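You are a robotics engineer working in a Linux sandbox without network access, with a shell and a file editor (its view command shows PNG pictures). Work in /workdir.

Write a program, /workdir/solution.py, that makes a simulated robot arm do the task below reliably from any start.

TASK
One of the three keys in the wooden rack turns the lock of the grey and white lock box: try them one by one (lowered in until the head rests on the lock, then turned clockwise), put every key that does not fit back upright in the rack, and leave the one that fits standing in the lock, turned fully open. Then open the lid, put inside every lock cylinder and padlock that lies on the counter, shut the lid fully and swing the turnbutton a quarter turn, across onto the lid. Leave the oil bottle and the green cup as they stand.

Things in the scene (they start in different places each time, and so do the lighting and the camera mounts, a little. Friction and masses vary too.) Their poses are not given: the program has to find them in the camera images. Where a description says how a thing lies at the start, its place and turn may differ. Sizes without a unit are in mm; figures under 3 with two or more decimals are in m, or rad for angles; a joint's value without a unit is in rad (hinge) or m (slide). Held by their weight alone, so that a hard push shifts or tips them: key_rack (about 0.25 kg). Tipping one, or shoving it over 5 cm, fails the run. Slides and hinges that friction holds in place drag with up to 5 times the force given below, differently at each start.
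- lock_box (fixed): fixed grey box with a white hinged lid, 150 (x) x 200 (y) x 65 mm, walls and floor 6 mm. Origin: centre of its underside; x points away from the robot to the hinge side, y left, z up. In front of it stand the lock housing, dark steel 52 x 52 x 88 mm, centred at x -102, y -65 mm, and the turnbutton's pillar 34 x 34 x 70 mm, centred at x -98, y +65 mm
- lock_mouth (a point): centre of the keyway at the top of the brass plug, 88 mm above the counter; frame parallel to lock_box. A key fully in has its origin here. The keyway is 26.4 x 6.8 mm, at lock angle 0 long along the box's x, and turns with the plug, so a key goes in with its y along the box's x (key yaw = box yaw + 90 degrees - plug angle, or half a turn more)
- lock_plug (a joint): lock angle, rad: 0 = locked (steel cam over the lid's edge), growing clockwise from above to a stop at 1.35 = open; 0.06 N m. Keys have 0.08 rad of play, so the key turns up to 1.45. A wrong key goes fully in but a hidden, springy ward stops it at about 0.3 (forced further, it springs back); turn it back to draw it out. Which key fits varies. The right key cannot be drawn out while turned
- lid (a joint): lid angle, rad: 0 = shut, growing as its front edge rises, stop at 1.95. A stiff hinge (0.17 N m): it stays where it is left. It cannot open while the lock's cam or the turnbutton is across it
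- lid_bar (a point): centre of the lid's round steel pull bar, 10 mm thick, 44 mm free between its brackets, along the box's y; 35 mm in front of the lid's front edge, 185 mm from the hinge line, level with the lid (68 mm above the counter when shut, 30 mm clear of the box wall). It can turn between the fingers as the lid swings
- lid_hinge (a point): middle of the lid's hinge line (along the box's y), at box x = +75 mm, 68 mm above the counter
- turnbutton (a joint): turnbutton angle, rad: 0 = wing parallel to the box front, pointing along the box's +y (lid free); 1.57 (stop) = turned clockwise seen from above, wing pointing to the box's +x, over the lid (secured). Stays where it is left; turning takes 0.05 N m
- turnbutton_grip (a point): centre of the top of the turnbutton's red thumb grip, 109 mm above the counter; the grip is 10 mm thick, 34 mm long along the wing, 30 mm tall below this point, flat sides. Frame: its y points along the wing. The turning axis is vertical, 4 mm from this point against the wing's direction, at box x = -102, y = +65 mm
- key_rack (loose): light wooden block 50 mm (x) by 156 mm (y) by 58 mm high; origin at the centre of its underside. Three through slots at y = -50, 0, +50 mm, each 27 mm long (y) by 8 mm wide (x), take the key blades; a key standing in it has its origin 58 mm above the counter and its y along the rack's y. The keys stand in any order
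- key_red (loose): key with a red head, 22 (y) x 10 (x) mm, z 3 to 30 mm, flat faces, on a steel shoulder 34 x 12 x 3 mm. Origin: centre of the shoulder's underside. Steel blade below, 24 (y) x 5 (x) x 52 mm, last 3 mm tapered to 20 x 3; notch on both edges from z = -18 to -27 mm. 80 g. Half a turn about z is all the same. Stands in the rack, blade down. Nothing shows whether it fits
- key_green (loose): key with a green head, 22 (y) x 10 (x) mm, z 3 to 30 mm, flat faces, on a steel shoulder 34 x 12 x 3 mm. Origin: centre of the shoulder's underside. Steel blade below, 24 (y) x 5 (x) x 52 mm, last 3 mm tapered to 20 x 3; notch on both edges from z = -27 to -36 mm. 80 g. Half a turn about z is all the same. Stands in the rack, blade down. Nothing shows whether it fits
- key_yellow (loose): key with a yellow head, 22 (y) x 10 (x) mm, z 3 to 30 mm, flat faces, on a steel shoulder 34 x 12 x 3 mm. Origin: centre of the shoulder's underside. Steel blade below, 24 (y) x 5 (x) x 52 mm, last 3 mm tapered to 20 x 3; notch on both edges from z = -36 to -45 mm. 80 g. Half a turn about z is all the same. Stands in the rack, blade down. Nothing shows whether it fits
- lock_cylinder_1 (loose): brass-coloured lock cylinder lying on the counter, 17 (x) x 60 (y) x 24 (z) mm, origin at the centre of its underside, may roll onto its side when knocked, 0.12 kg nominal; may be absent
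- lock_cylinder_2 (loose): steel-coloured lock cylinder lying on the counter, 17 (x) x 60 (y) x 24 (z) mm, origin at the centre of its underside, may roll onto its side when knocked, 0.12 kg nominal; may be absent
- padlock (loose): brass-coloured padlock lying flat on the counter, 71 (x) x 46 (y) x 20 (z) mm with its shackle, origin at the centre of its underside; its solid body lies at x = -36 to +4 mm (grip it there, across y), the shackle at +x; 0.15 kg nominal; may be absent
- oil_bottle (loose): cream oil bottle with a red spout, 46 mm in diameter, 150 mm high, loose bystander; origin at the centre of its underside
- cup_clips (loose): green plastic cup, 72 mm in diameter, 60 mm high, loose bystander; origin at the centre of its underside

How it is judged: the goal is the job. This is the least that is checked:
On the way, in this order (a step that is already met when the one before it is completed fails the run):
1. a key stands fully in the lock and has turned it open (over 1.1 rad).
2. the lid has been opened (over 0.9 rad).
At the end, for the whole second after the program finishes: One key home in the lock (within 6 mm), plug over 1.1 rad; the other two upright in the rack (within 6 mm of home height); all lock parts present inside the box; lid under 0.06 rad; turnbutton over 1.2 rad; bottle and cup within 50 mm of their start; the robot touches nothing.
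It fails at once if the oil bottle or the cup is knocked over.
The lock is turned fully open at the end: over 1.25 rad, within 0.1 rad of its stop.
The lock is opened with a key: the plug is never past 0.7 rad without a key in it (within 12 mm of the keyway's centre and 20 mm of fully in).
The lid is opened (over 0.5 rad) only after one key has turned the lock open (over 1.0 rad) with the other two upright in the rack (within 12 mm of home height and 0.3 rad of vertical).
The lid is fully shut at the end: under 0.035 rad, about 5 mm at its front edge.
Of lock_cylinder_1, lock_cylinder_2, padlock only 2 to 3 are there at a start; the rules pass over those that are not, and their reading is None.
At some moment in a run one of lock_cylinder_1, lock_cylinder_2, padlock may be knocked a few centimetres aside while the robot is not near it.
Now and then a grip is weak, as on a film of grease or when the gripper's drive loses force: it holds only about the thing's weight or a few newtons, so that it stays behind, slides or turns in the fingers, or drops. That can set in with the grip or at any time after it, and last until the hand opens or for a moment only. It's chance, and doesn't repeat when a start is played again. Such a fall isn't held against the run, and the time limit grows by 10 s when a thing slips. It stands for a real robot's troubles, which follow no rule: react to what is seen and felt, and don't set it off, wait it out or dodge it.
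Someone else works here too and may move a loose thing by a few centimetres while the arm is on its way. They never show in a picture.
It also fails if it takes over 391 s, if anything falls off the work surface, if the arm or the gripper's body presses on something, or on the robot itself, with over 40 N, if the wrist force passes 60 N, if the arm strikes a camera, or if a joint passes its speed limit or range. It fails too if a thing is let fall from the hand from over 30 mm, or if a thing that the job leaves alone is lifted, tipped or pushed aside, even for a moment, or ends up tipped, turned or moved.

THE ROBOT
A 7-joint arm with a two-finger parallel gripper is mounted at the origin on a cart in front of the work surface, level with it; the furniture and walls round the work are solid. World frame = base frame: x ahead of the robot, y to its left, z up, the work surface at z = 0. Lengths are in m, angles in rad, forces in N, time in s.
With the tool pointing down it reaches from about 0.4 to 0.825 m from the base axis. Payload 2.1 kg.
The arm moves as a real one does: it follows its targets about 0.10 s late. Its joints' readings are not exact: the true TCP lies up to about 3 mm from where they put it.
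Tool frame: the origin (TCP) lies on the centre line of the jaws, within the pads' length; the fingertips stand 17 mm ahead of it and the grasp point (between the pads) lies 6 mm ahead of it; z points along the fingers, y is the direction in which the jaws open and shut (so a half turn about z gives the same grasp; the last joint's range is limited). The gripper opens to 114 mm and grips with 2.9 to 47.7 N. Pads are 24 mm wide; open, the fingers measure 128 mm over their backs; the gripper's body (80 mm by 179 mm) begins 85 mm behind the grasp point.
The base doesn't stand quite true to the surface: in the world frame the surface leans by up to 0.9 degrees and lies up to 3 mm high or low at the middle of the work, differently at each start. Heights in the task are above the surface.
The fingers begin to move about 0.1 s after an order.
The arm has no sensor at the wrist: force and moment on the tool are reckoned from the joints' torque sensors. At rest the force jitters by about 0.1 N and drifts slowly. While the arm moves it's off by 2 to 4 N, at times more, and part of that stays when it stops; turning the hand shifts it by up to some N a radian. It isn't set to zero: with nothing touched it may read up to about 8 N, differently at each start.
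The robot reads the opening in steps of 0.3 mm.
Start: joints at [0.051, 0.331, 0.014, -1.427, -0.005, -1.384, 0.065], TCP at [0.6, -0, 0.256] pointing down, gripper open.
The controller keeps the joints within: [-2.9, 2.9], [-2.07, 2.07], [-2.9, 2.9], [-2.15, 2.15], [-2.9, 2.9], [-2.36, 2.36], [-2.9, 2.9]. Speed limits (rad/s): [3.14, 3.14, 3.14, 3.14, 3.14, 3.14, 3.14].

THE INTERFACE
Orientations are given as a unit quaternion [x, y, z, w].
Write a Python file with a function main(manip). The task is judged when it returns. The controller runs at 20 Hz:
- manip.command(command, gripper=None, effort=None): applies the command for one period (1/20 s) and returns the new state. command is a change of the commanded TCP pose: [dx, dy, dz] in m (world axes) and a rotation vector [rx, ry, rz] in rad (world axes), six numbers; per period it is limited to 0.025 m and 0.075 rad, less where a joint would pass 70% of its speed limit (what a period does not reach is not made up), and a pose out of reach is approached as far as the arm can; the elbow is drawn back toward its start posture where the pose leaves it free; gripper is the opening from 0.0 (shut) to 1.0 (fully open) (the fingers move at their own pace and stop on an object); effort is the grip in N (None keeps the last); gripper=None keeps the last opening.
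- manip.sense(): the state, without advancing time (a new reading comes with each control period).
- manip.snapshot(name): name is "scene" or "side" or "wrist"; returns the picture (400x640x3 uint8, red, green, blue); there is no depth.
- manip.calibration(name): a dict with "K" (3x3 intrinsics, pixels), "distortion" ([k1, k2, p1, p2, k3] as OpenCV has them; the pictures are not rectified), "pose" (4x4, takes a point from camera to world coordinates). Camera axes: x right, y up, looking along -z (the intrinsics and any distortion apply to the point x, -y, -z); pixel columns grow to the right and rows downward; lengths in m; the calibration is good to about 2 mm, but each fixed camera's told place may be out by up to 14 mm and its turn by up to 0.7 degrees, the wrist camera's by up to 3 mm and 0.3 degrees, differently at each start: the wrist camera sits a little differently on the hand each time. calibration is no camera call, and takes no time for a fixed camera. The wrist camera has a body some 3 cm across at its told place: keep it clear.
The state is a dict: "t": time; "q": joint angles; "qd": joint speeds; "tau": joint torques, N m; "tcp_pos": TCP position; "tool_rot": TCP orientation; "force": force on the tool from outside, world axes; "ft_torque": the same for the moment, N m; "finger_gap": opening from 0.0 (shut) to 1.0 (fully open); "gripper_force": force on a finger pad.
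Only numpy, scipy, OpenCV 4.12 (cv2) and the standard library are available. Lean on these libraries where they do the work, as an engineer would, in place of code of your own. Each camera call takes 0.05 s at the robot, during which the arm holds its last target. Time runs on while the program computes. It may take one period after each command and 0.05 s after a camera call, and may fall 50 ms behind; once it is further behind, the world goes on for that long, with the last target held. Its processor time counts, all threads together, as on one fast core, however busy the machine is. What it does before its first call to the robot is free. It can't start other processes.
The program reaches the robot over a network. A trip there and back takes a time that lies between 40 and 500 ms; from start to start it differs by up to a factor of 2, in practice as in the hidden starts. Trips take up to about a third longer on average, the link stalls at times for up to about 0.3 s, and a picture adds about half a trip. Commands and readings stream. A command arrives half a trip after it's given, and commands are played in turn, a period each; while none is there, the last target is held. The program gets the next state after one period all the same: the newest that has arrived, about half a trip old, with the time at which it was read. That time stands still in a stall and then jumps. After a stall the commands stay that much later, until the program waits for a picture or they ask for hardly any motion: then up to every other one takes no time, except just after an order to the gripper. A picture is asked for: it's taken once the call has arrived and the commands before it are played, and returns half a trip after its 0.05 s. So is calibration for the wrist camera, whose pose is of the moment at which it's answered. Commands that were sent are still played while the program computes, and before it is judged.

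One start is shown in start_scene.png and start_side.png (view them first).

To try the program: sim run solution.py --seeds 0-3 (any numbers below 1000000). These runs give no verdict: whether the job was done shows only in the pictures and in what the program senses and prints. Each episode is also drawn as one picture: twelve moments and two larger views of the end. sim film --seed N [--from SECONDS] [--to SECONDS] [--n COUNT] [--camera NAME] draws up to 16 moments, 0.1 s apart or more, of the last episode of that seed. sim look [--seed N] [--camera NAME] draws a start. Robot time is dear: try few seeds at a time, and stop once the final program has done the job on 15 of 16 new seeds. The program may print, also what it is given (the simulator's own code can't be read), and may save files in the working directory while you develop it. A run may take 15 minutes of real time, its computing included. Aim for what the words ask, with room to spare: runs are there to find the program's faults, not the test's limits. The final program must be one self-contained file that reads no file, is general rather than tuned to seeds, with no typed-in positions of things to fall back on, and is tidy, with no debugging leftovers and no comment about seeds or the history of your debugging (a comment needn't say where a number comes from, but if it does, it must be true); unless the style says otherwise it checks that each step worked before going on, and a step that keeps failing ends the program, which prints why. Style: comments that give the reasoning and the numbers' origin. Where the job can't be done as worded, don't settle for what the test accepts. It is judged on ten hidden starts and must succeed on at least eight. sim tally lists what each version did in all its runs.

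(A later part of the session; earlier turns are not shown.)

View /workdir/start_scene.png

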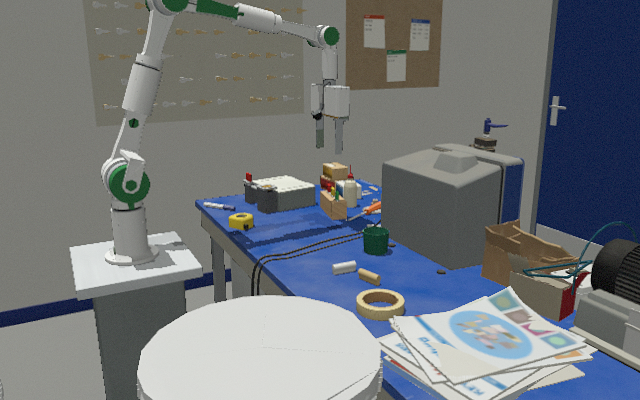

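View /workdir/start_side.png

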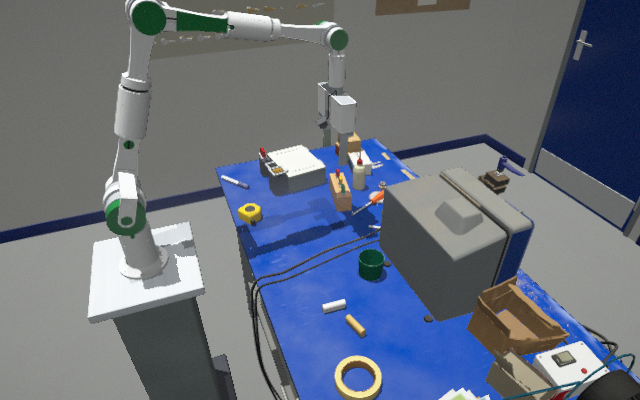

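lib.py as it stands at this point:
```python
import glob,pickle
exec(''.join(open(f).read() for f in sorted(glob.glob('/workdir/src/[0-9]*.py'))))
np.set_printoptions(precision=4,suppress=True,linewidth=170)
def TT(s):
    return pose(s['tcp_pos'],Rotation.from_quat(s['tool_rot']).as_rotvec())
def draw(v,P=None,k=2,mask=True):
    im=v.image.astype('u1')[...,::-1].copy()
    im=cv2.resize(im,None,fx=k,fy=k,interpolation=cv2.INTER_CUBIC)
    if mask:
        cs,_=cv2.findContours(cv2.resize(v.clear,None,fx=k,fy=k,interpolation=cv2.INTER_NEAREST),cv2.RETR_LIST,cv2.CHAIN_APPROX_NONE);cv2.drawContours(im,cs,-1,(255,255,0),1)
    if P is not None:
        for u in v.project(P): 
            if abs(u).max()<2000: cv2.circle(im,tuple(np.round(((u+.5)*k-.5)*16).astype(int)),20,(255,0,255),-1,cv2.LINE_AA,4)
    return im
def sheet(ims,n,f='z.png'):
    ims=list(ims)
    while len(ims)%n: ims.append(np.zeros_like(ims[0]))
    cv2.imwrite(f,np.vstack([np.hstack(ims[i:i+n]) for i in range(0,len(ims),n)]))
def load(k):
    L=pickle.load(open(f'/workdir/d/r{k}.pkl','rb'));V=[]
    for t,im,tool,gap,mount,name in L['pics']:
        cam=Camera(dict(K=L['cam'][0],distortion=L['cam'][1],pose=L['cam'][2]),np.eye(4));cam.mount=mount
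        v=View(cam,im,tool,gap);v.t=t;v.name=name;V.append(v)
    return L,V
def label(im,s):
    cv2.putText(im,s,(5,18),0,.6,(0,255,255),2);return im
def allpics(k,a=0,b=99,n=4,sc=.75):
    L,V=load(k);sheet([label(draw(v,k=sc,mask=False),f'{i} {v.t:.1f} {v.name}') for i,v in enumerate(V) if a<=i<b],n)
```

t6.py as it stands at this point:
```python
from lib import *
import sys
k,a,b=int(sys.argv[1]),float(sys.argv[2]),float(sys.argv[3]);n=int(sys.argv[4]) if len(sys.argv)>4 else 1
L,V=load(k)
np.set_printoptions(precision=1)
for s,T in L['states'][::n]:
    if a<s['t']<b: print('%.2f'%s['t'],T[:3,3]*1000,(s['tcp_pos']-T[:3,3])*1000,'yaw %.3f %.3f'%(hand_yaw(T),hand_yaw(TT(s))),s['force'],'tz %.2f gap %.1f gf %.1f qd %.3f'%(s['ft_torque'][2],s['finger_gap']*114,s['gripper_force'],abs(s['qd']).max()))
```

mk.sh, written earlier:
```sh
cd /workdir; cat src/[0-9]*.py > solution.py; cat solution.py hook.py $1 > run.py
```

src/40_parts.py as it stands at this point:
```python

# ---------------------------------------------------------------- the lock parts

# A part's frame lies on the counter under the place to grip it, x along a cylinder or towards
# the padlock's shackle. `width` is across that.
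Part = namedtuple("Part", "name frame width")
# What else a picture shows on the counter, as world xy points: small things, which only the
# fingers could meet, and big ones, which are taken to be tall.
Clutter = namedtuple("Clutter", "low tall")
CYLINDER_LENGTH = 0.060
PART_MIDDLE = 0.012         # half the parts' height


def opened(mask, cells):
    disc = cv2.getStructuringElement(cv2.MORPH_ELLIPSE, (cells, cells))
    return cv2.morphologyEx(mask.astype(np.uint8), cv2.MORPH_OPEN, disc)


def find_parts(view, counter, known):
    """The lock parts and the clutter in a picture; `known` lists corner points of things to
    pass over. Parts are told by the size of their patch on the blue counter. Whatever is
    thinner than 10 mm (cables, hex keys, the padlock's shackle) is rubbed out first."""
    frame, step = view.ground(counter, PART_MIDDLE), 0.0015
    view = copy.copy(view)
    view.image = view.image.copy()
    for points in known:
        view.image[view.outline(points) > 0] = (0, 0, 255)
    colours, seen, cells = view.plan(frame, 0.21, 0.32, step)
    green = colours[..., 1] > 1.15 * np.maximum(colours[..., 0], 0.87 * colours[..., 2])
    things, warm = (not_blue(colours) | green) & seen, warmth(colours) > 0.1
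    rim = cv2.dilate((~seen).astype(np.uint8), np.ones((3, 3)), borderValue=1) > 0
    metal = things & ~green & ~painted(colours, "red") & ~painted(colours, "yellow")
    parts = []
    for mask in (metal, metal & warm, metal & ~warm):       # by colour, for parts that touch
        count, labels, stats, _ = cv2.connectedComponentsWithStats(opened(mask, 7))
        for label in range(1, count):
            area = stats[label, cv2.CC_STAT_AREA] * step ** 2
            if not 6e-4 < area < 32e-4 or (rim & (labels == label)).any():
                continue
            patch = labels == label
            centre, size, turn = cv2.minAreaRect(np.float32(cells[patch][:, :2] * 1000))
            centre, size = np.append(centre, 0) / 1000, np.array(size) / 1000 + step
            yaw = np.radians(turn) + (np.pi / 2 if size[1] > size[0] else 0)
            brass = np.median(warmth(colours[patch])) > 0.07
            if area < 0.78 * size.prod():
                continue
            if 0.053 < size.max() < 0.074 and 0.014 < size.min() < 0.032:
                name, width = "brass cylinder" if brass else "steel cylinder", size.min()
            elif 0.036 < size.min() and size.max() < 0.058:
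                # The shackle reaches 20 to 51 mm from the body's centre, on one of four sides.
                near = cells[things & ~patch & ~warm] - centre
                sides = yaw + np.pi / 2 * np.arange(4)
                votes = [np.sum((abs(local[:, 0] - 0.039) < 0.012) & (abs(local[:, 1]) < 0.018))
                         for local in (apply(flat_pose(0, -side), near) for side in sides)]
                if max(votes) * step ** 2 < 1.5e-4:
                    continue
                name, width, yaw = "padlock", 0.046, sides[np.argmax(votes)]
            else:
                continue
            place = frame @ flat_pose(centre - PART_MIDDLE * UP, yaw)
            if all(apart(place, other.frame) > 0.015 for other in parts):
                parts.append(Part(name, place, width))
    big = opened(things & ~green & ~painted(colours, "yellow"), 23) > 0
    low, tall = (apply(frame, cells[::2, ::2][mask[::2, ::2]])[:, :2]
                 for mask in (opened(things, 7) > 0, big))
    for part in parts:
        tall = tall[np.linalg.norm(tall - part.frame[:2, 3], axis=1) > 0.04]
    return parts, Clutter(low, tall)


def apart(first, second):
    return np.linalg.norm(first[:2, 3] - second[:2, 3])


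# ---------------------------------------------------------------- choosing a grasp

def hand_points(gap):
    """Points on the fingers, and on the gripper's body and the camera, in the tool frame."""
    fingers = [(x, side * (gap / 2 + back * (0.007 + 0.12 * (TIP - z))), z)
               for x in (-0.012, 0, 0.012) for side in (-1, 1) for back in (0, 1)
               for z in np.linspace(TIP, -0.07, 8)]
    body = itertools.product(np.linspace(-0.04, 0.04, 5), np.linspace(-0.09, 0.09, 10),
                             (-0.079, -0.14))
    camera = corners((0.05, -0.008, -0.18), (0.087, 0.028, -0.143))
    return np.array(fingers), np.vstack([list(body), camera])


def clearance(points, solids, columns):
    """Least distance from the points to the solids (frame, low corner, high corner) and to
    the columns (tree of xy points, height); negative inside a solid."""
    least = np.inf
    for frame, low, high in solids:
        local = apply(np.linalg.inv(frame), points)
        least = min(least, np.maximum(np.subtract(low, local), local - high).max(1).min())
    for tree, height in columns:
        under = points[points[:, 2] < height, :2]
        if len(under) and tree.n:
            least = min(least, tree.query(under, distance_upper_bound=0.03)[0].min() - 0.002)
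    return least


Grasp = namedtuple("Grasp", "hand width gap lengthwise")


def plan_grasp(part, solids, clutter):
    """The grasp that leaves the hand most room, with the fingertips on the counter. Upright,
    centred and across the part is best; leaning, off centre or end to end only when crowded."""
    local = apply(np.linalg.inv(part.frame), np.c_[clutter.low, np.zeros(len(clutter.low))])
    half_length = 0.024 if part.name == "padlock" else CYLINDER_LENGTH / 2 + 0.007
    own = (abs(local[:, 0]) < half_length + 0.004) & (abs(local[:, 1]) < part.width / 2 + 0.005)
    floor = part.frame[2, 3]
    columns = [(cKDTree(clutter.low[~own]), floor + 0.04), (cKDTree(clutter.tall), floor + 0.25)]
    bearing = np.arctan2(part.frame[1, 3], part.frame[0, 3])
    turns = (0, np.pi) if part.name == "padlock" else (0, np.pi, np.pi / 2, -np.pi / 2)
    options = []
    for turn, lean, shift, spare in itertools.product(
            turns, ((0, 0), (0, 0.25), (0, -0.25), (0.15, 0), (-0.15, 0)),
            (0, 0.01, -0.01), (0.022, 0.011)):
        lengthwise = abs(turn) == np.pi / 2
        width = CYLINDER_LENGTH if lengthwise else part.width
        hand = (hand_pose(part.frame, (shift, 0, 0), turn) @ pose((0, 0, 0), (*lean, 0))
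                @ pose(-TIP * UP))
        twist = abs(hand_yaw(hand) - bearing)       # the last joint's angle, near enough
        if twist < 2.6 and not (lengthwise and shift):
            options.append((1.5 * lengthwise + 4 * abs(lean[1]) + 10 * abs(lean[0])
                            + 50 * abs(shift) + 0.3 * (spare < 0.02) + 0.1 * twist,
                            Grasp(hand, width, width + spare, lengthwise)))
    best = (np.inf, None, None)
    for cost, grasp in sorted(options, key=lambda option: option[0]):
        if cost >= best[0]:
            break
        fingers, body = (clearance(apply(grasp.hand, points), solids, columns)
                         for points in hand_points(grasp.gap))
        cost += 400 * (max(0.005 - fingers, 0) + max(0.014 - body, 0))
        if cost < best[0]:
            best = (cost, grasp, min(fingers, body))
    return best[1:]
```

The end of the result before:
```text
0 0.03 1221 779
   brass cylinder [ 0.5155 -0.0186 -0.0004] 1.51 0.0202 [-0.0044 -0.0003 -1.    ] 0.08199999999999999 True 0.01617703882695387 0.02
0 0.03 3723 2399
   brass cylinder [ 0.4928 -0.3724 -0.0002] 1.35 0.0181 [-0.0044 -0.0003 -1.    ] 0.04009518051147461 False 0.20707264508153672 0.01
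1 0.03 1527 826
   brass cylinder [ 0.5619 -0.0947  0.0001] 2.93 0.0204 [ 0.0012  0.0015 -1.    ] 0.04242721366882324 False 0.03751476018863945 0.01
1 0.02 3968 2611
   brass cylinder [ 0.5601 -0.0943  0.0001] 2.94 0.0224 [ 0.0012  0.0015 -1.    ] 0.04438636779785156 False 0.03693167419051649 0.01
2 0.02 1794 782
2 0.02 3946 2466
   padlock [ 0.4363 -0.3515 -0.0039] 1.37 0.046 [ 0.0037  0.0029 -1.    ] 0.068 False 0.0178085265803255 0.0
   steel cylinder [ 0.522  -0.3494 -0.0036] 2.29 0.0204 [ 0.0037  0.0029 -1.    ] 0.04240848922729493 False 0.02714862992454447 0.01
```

```bash
cd /workdir; python3 - <<'E'
s=open('src/40_parts.py').read()
s=s.replace("            brass = np.median(warmth(colours[patch])) > 0.07\n","").replace('"brass cylinder" if brass else "steel cylinder"','"cylinder"').replace("warmth(colours) > 0.1\n","warmth(colours) > 0.14\n")
s=s.replace("max(0.014 - body, 0)","max(0.007 - body, 0)")
s=s.replace("(tree of xy points, height); negative","(tree of xy points, height, radius); negative").replace("for tree, height in columns","for tree, height, radius in columns").replace("[0].min() - 0.002)","[0].min() - radius)")
s=s.replace("columns = [(cKDTree(clutter.low[~own]), floor + 0.04), (cKDTree(clutter.tall), floor + 0.25)]","columns = [(cKDTree(clutter.low[~own]), floor + 0.04, 0.002),\n               (cKDTree(clutter.tall), floor + 0.25, 0.008)]")
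open('src/40_parts.py','w').write(s)
E
sh mk.sh; time sim run run.py --seeds 0
```

```text
seed 0: ran (161.19 s, 0.58 s of it while the program computed)
  peaks (forces smoothed over 0.04 s; joint_speed as a share of its limit): {'wrist_N': 26.33, 'joint_speed': 0.64}; upsets: ['lock_cylinder_1 knocked at 52.8 s']
  printed:
    [ 13.6 s] box at [0.559 0.308 0.005], yaw -0.19
    [ 17.3 s] rack at [ 0.601 -0.051  0.002], yaw -0.28
    [ 33.6 s] the key stopped short
    [ 34.3 s] the key caught on the way out
    [ 55.7 s] the green key fits: lock open at 1.35 rad
    [ 73.6 s] lid at 1.865 rad
    [ 80.7 s] on the counter: cylinder, padlock
    [ 83.2 s] picking the cylinder at [ 0.518 -0.302], 27 mm clear
    [105.6 s] picking the padlock at [0.472 0.056], 30 mm clear
    [130.3 s] on the counter: nothing
    [147.8 s] lid at 0.010 rad
    [149.8 s] turnbutton at 0.30 rad
    [159.7 s] turnbutton at 1.56 rad
    [159.7 s] done
    log 3
seed 0 drawn, picture: /workdir/pics/film_8_0.png
1 run

real	3m2.337s
user	0m0.027s
sys	0m0.008s
```

```bash
cd /workdir; python3 -c "
from lib import *
allpics(3,4)"; python3 t6.py 3 28.5 36 3
```

View /workdir/z.png

View /workdir/pics/film_8_0.png

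```text
28.79 [446.1 252.3 193.9] [ 0.3 -0.1  0.4] yaw -0.183 -0.185 [ 5.5  1.9 -3.6] tz -0.20 gap 9.8 gf 47.0 qd 0.005
29.32 [446.1 252.5 193.6] [-0.  -0.1  0.6] yaw -0.183 -0.183 [ 4.8  1.3 -3.7] tz -0.18 gap 9.8 gf 47.0 qd 0.002
29.47 [446.4 257.6 183.2] [-0.3 -5.1 11. ] yaw -0.181 -0.183 [ 4.8  1.4 -3.7] tz -0.18 gap 9.8 gf 47.0 qd 0.001
29.61 [446.6 260.6 176.9] [-0.3 -7.9 16.8] yaw -0.180 -0.183 [ 4.3  1.3 -4.6] tz -0.15 gap 9.8 gf 47.0 qd 0.068
29.78 [446.6 260.6 176.9] [ 0.3 -3.3  5.3] yaw -0.180 -0.183 [ 1.4  3.5 -2.3] tz 0.01 gap 9.8 gf 47.0 qd 0.168
29.93 [446.6 260.6 176.9] [-0.5  0.8  0.4] yaw -0.180 -0.178 [ 1.8  1.9 -3.6] tz -0.05 gap 9.8 gf 47.0 qd 0.035
30.03 [446.6 260.6 176.9] [-0.2  0.6  0.2] yaw -0.180 -0.178 [ 2.5  1.6 -3. ] tz -0.07 gap 9.8 gf 47.0 qd 0.004
30.15 [446.6 260.6 176.1] [-0.3  0.6  0.9] yaw -0.180 -0.179 [ 2.5  1.5 -2.8] tz -0.08 gap 9.8 gf 47.0 qd 0.002
30.35 [446.6 260.6 174.5] [-0.3  0.6  2.4] yaw -0.180 -0.178 [ 3.3  1.9 -3.4] tz -0.11 gap 9.8 gf 47.0 qd 0.003
30.52 [446.6 260.6 172.2] [-0.2  0.6  4.6] yaw -0.180 -0.178 [ 3.4  1.2 -3. ] tz -0.12 gap 9.8 gf 47.0 qd 0.014
30.68 [446.6 260.7 169.8] [0.1 0.3 4.9] yaw -0.180 -0.179 [ 2.8  2.2 -2.4] tz -0.08 gap 9.8 gf 47.0 qd 0.034
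30.80 [446.6 260.7 167.4] [0.1 0.  5.3] yaw -0.180 -0.180 [ 3.1  2.  -1.8] tz -0.09 gap 9.8 gf 47.0 qd 0.033
30.98 [446.6 260.7 165. ] [ 0.1 -0.1  4.9] yaw -0.180 -0.180 [ 2.3  1.2 -2.1] tz -0.08 gap 9.8 gf 47.0 qd 0.034
31.12 [446.5 260.8 162.7] [ 0.1 -0.2  4.8] yaw -0.180 -0.181 [ 3.1  1.4 -2. ] tz -0.10 gap 9.8 gf 47.0 qd 0.033
31.26 [446.5 260.8 160.3] [ 0.2 -0.3  5.1] yaw -0.180 -0.181 [ 4.3  1.5 -3.7] tz -0.17 gap 9.8 gf 47.0 qd 0.036
31.42 [446.5 260.8 157.9] [ 0.2 -0.3  5. ] yaw -0.180 -0.181 [ 3.7  1.8 -3.6] tz -0.12 gap 9.8 gf 47.0 qd 0.034
31.53 [446.5 260.9 155.6] [ 0.2 -0.3  5.5] yaw -0.180 -0.181 [ 2.7  2.2 -2.6] tz -0.06 gap 9.8 gf 47.0 qd 0.035
31.72 [446.5 260.9 153.2] [ 0.1 -0.1  5. ] yaw -0.180 -0.180 [ 3.   2.  -2.5] tz -0.08 gap 9.8 gf 47.0 qd 0.035
31.82 [446.5 260.9 150.8] [ 0.1 -0.1  6.6] yaw -0.180 -0.180 [2.5 1.5 2.2] tz -0.08 gap 9.8 gf 47.0 qd 0.007
32.02 [446.5 261.  149.3] [-0.5 -0.4  3.7] yaw -0.180 -0.180 [ 3.9  2.5 -2.2] tz -0.11 gap 9.8 gf 47.0 qd 0.045
32.16 [446.5 261.  147.7] [-0.3 -0.3  4.5] yaw -0.180 -0.180 [ 3.2  1.7 -2.3] tz -0.11 gap 9.8 gf 47.0 qd 0.005
32.33 [446.5 261.  145.3] [-0.4 -0.3  5. ] yaw -0.180 -0.180 [ 2.3  2.3 -2.5] tz -0.06 gap 9.8 gf 47.0 qd 0.032
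32.48 [446.5 261.1 142.9] [-0.4 -0.4  5.8] yaw -0.180 -0.180 [ 2.5  2.2 -3.2] tz -0.06 gap 9.8 gf 47.0 qd 0.028
32.62 [446.5 261.1 140.6] [-0.4 -0.3  5.9] yaw -0.180 -0.180 [ 2.4  0.1 -2.3] tz -0.11 gap 9.8 gf 47.0 qd 0.035
32.74 [446.4 261.1 138.2] [-0.4 -0.3  6.4] yaw -0.180 -0.180 [ 2.5  2.2 -1.4] tz -0.07 gap 9.8 gf 47.0 qd 0.040
32.92 [446.4 261.2 135.8] [-0.3 -0.1  5.8] yaw -0.180 -0.180 [ 0.1  1.1 -1.5] tz 0.00 gap 9.8 gf 47.0 qd 0.036
33.08 [446.4 261.2 133.5] [-0.2 -0.   5.7] yaw -0.180 -0.180 [ 1.8  2.  -0.9] tz -0.05 gap 9.8 gf 47.0 qd 0.039
33.23 [446.4 261.2 131.1] [1.1 0.3 6. ] yaw -0.180 -0.180 [ 2.7  1.4 -2.4] tz -0.08 gap 9.8 gf 47.0 qd 0.059
33.38 [446.4 261.3 128.7] [1.2 0.4 6.9] yaw -0.180 -0.180 [3.5 2.8 2.8] tz -0.11 gap 9.8 gf 47.0 qd 0.006
33.53 [446.4 261.3 126.4] [1.2 0.4 8.9] yaw -0.180 -0.178 [0.8 2.5 9.6] tz -0.05 gap 9.8 gf 47.0 qd 0.081
33.68 [446.4 261.1 136.8] [ 1.2  0.6 -1.9] yaw -0.180 -0.180 [-1.   1.  16.3] tz -0.10 gap 9.8 gf 47.0 qd 0.007
33.83 [446.5 261.1 139.2] [ 1.2  0.7 -4.6] yaw -0.180 -0.180 [-3.1  0.4 23.6] tz -0.10 gap 9.8 gf 47.0 qd 0.007
33.93 [446.5 261.1 141.6] [ 1.1  0.7 -6.8] yaw -0.180 -0.180 [0.8 1.1 9.9] tz -0.10 gap 9.8 gf 47.0 qd 0.016
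34.12 [446.5 261.  143.9] [ 0.7  0.4 -8.2] yaw -0.180 -0.177 [ 3.7  1.9 -0.7] tz -0.09 gap 9.8 gf 47.0 qd 0.111
34.27 [446.5 261.  146.3] [-1.1 -0.3 -9.5] yaw -0.180 -0.182 [ 4.4  2.7 -5.1] tz -0.13 gap 9.8 gf 47.0 qd 0.109
34.43 [446.3 261.2 135.8] [-0.8 -0.5  5.3] yaw -0.180 -0.182 [ 4.2  0.6 -5.2] tz -0.18 gap 9.8 gf 47.0 qd 0.049
34.54 [445.8 261.3 134.2] [-0.1 -0.6  9.4] yaw -0.180 -0.181 [ 2.5  1.8 -4.2] tz -0.07 gap 9.8 gf 47.0 qd 0.036
34.73 [445.8 261.3 134.2] [0.4 0.  7.8] yaw -0.180 -0.180 [ 2.5  2.2 -4. ] tz -0.10 gap 9.8 gf 47.0 qd 0.141
34.87 [445.8 261.3 134.2] [1.8 0.2 3. ] yaw -0.180 -0.180 [ 3.6  1.1 -3.7] tz -0.10 gap 9.8 gf 47.0 qd 0.059
35.03 [445.8 261.3 134.2] [1.3 0.1 1.6] yaw -0.180 -0.180 [ 3.2  2.2 -2.8] tz -0.09 gap 9.8 gf 47.0 qd 0.003
35.18 [445.8 261.3 134.2] [1.3 0.1 1.5] yaw -0.180 -0.180 [ 3.1  2.2 -1.1] tz -0.10 gap 9.8 gf 47.0 qd 0.003
35.33 [445.8 261.2 136.6] [ 1.3  0.2 -1. ] yaw -0.180 -0.180 [3.1 1.8 0.9] tz -0.09 gap 9.8 gf 47.0 qd 0.002
35.47 [445.9 261.2 138.9] [ 1.3  0.2 -3.4] yaw -0.180 -0.181 [3.  1.1 1.2] tz -0.11 gap 9.8 gf 47.0 qd 0.004
35.62 [445.9 261.2 141.3] [ 1.2  0.2 -5.8] yaw -0.180 -0.179 [4.7 1.9 0.6] tz -0.11 gap 9.8 gf 47.0 qd 0.083
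35.77 [445.9 261.2 143.7] [-0.7 -0.5 -8.1] yaw -0.180 -0.183 [ 4.6  2.3 -4.2] tz -0.12 gap 9.8 gf 47.0 qd 0.218
35.92 [445.9 261.1 146.1] [-0.6 -0.5 -6.9] yaw -0.180 -0.183 [ 3.7  1.8 -4.4] tz -0.07 gap 9.8 gf 47.0 qd 0.054
```

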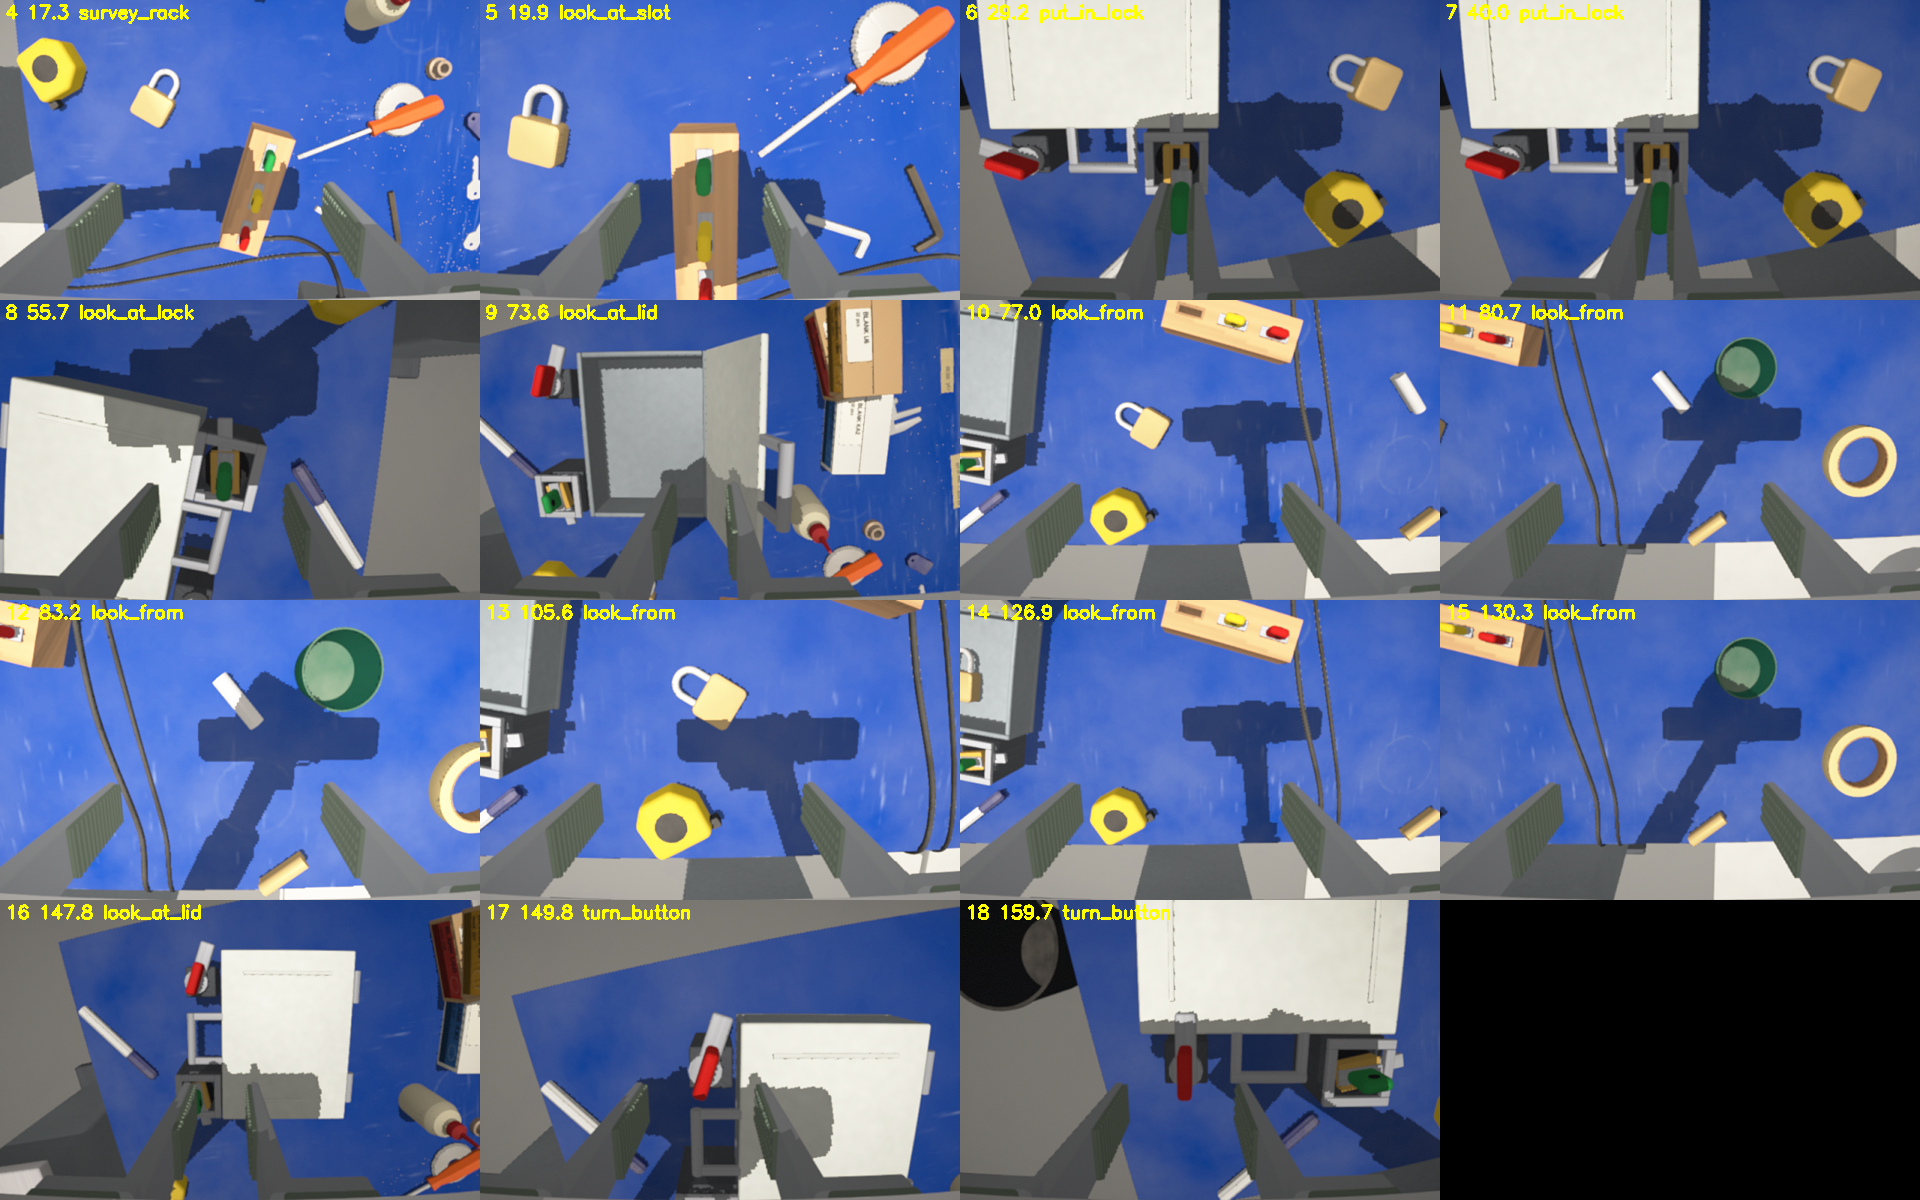

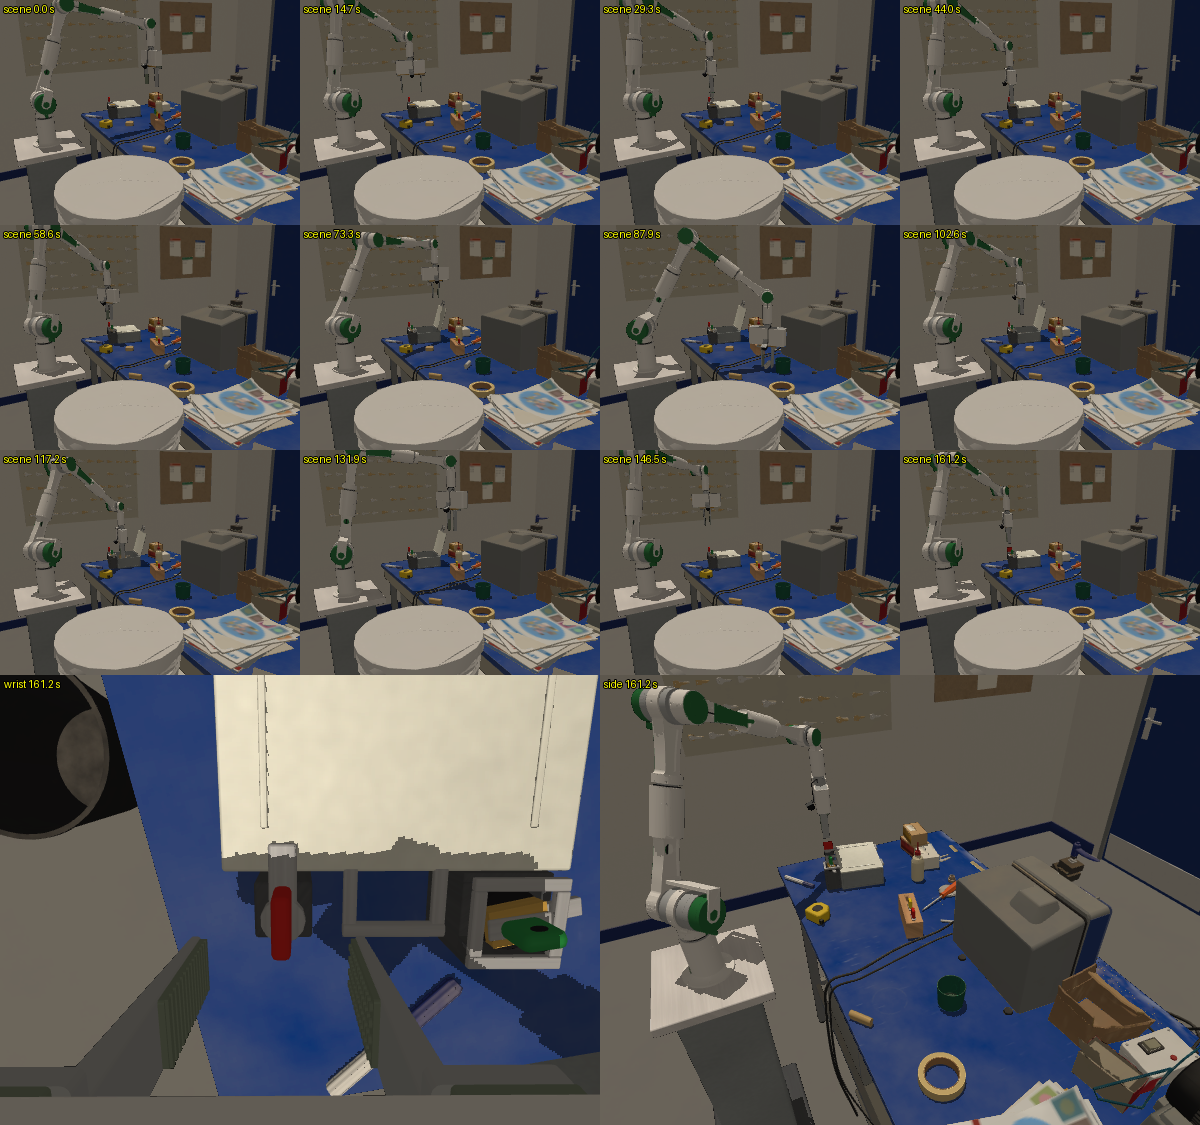

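```bash
cd /workdir; cat > exp2.py <<'E'
def _run(self):
    a=self.arm;self.survey_box();self.survey_rack()
    paint=sorted(self.slots,key=self.slots.get)[-1]
    self.key_is_in('rack',paint);f=key_in_rack(self.rack,self.slots[paint]);self.grasp_key(f);a.move(shifted(a.target,.087*UP),.12);a.rise_to(.2)
    F=key_in_lock(self.box,self.lock_angle)
    self.carry_key_to(F,(0,-.008,BLADE+KEY_HOVER));self.measure_held(a.look(),paint)
    d=np.linalg.inv(HELD_KEY)@self.held;print(paint,d[:3,3],d[0,2],apply(d,-BLADE*UP))
    self.carry_key_to(F,(-.0015,0,BLADE+.006));a.settle()
    for depth in (.022,):
        print(a.feel(-F[:3,2],depth));T0=a.target
        for ax in (0,1):
          for x in (0,1,2,3,2,1,0,-1,-2,-1,0) if ax==0 else (1,2,1,0,-1,-2,-1,0):
            a.move(shifted(T0,F[:3,ax]*x*1e-3));a.wait(.6)
            print(ax,x,apply(np.linalg.inv(F)@a.tool@self.held,-BLADE*UP+.006*UP)*1e3,a.force@F[:3,:3])
Job.run=_run
E
sh mk.sh exp2.py; sim run run.py --seeds 2; python3 t6.py 3 41 46 3
```

```text
seed 2: ran (51.6 s, 0.32 s of it while the program computed)
  peaks (forces smoothed over 0.04 s; joint_speed as a share of its limit): {'wrist_N': 6.55, 'joint_speed': 0.52}; upsets: ['lock_cylinder_1 was moved 19 mm at 21.2 s']
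  printed:
    [ 13.1 s] box at [0.555 0.271 0.001], yaw -0.16
    [ 17.2 s] rack at [0.494 0.034 0.001], yaw -0.12
    [ 28.8 s] the red key has moved in the fingers: its end by [-1.  -0.  -7.1] mm
    red [-0.0003 -0.     -0.0071] 0.013629542310050799 [-0.001  -0.     -0.0591]
    None
    0 0 [-1.6159 -0.1246 -9.9806] [-0.3493 -0.2982 -3.0804]
    0 1 [ -1.5976  -0.9825 -10.6751] [-1.2939 -0.8924 -3.0222]
    0 2 [ -1.0869  -0.0205 -10.4147] [-3.7167 -2.2227 -3.8297]
    0 3 [ -0.8398   0.1214 -10.5537] [-7.0299 -2.644  -3.2559]
    0 2 [ -0.8523   0.1736 -10.5701] [-7.0442 -2.6337 -3.4608]
    0 1 [ -0.8597   0.2046 -10.5718] [-6.7912 -2.5463 -3.2362]
    0 0 [ -0.855    0.2218 -10.5458] [-6.3996 -2.8783 -4.2715]
    0 -1 [ -0.9583   0.2101 -10.5566] [-5.2724 -2.042  -4.7839]
    0 -2 [-1.4222  0.6885 -9.3135] [-1.6756 -2.4417 -5.0852]
    0 -1 [-2.186   0.4884 -9.7179] [-0.6393 -1.1227 -4.7865]
    0 0 [ -1.6162  -0.0761 -10.0395] [-1.7702 -1.0301 -4.6214]
    1 1 [-1.6109 -0.0485 -9.9215] [-1.6    -1.8841 -4.0138]
    1 2 [ -1.505    0.8172 -10.1325] [-0.7545 -3.0955 -3.3024]
    1 1 [ -1.4375   0.9579 -10.1845] [-1.9405 -4.2022 -2.4024]
    1 0 [-1.443   0.9573 -9.7418] [-0.993  -4.4796 -3.7029]
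    1 -1 [-1.5798  0.7399 -9.7018] [-0.0735 -2.4374 -4.3504]
    1 -2 [-1.4765 -1.1532 -9.9442] [-0.7811 -0.5708 -3.7827]
    1 -1 [-1.444  -1.3163 -9.9247] [-0.6027  0.7506 -4.3865]
    1 0 [ -1.4686  -1.1629 -10.0036] [-0.5995 -0.3634 -3.9648]
    log 4
seed 2 drawn, picture: /workdir/pics/film_9_2.png
1 run
41.10 [445.8 260.7 176.9] [0.2 0.5 0.1] yaw -0.178 -0.177 [ 1.2  2.1 -2.8] tz -0.00 gap 9.8 gf 47.0 qd 0.002
41.27 [445.8 260.8 174.5] [0.  0.4 2.3] yaw -0.178 -0.177 [ 1.9  2.2 -3.1] tz -0.03 gap 9.8 gf 47.0 qd 0.002
41.39 [445.8 260.8 172.2] [-0.   0.4  4.6] yaw -0.178 -0.177 [ 2.2  2.  -3.1] tz -0.05 gap 9.8 gf 47.0 qd 0.005
41.56 [445.8 260.8 169.8] [-0.1  0.3  4.8] yaw -0.178 -0.177 [ 2.   3.9 -3. ] tz -0.00 gap 9.8 gf 47.0 qd 0.036
41.71 [445.8 260.9 167.4] [-0.   0.1  4.7] yaw -0.178 -0.178 [ 1.9  3.6 -3.6] tz -0.00 gap 9.8 gf 47.0 qd 0.036
41.87 [445.8 260.9 165.1] [ 0.  -0.   4.6] yaw -0.178 -0.178 [ 2.9  2.3 -2.8] tz -0.08 gap 9.8 gf 47.0 qd 0.034
42.01 [445.8 260.9 162.7] [ 0.  -0.1  4.7] yaw -0.178 -0.178 [ 3.   1.4 -3.4] tz -0.09 gap 9.8 gf 47.0 qd 0.035
42.16 [445.7 260.9 160.3] [ 0.  -0.1  4.7] yaw -0.178 -0.178 [ 3.5  1.5 -4.4] tz -0.12 gap 9.8 gf 47.0 qd 0.035
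42.32 [445.7 261.  157.9] [ 0.  -0.1  4.6] yaw -0.178 -0.178 [ 2.7  0.2 -3.7] tz -0.11 gap 9.8 gf 47.0 qd 0.035
42.47 [445.7 261.  155.6] [ 0.  -0.1  4.6] yaw -0.178 -0.178 [ 3.4  0.8 -2.9] tz -0.13 gap 9.8 gf 47.0 qd 0.034
42.60 [445.7 261.  153.2] [ 0.  -0.1  4.8] yaw -0.178 -0.178 [ 3.1  0.6 -2.4] tz -0.12 gap 9.8 gf 47.0 qd 0.035
42.75 [445.7 261.1 150.8] [ 0.  -0.1  4.8] yaw -0.178 -0.178 [ 4.   1.5 -2.8] tz -0.16 gap 9.8 gf 47.0 qd 0.035
42.89 [445.7 261.1 148.5] [ 0.1 -0.1  5. ] yaw -0.178 -0.178 [ 3.6  2.2 -2.5] tz -0.11 gap 9.8 gf 47.0 qd 0.035
43.07 [445.7 261.1 146.1] [ 0.  -0.1  4.6] yaw -0.178 -0.178 [ 2.5  1.3 -2.2] tz -0.07 gap 9.8 gf 47.0 qd 0.036
43.21 [445.7 261.2 143.7] [ 0.  -0.1  4.7] yaw -0.178 -0.178 [ 3.1  1.9 -2.9] tz -0.09 gap 9.8 gf 47.0 qd 0.033
43.33 [445.7 261.2 141.4] [ 0.1 -0.1  5.1] yaw -0.178 -0.178 [ 3.3  3.  -2.5] tz -0.08 gap 9.8 gf 47.0 qd 0.035
43.48 [445.7 261.2 139. ] [ 0.1 -0.1  5.1] yaw -0.178 -0.178 [ 2.2  2.8 -3.2] tz -0.03 gap 9.8 gf 47.0 qd 0.036
43.66 [445.7 261.3 136.6] [ 0.1 -0.1  4.7] yaw -0.178 -0.178 [ 1.6  2.4 -2.3] tz -0.01 gap 9.8 gf 47.0 qd 0.035
43.80 [445.6 261.3 134.3] [ 0.  -0.1  4.8] yaw -0.178 -0.178 [ 2.4  2.2 -3. ] tz -0.06 gap 9.8 gf 47.0 qd 0.034
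43.88 [445.6 261.3 131.9] [ 0.1 -0.1  6. ] yaw -0.178 -0.178 [ 2.7  1.9 -3.5] tz -0.08 gap 9.8 gf 47.0 qd 0.034
44.11 [445.6 261.4 129.5] [ 0.  -0.1  4.7] yaw -0.178 -0.178 [ 3.3 -0.1 -3.7] tz -0.14 gap 9.8 gf 47.0 qd 0.031
44.25 [445.6 261.4 127.2] [ 0.1 -0.   5.5] yaw -0.178 -0.178 [ 3.1  0.4 -3.5] tz -0.12 gap 9.8 gf 47.0 qd 0.030
44.40 [445.6 261.4 124.8] [ 0.  -0.   5.5] yaw -0.178 -0.178 [ 1.7  1.  -3.6] tz -0.04 gap 9.8 gf 47.0 qd 0.034
44.57 [445.6 261.5 122.9] [ 0.  -0.   4.8] yaw -0.178 -0.178 [ 1.9  1.8 -3.1] tz -0.04 gap 9.8 gf 47.0 qd 0.034
44.71 [445.6 261.5 121.9] [ 0.1 -0.1  3.5] yaw -0.178 -0.178 [ 1.7  2.2 -2.9] tz -0.03 gap 9.8 gf 47.0 qd 0.035
44.86 [445.6 261.5 121. ] [-0.  -0.1  2.2] yaw -0.178 -0.178 [ 2.3  0.9 -3. ] tz -0.08 gap 9.8 gf 47.0 qd 0.019
45.00 [445.6 261.5 120.1] [ 0.  -0.   2.2] yaw -0.178 -0.178 [ 3.2  1.1 -3.5] tz -0.12 gap 9.8 gf 47.0 qd 0.014
45.16 [445.6 261.5 119.1] [0.  0.  2.2] yaw -0.178 -0.178 [ 3.2  0.  -4.1] tz -0.14 gap 9.8 gf 47.0 qd 0.013
45.29 [445.6 261.5 118.2] [0.  0.  2.3] yaw -0.178 -0.178 [ 2.8  1.  -4.1] tz -0.11 gap 9.8 gf 47.0 qd 0.015
45.47 [445.6 261.6 117.2] [ 0.1 -0.1  2.1] yaw -0.178 -0.178 [ 2.5  0.4 -3.8] tz -0.10 gap 9.8 gf 47.0 qd 0.014
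45.56 [445.6 261.6 116.3] [ 0.1 -0.1  2.5] yaw -0.178 -0.178 [ 2.5  0.5 -3.5] tz -0.09 gap 9.8 gf 47.0 qd 0.014
45.73 [445.6 261.6 115.6] [ 0.  -0.1  2. ] yaw -0.178 -0.178 [ 2.3  1.3 -2.7] tz -0.07 gap 9.8 gf 47.0 qd 0.013
45.90 [445.6 261.6 114.7] [ 0.  -0.1  2.7] yaw -0.178 -0.178 [2.1 1.8 0.2] tz -0.07 gap 9.8 gf 47.0 qd 0.004
```

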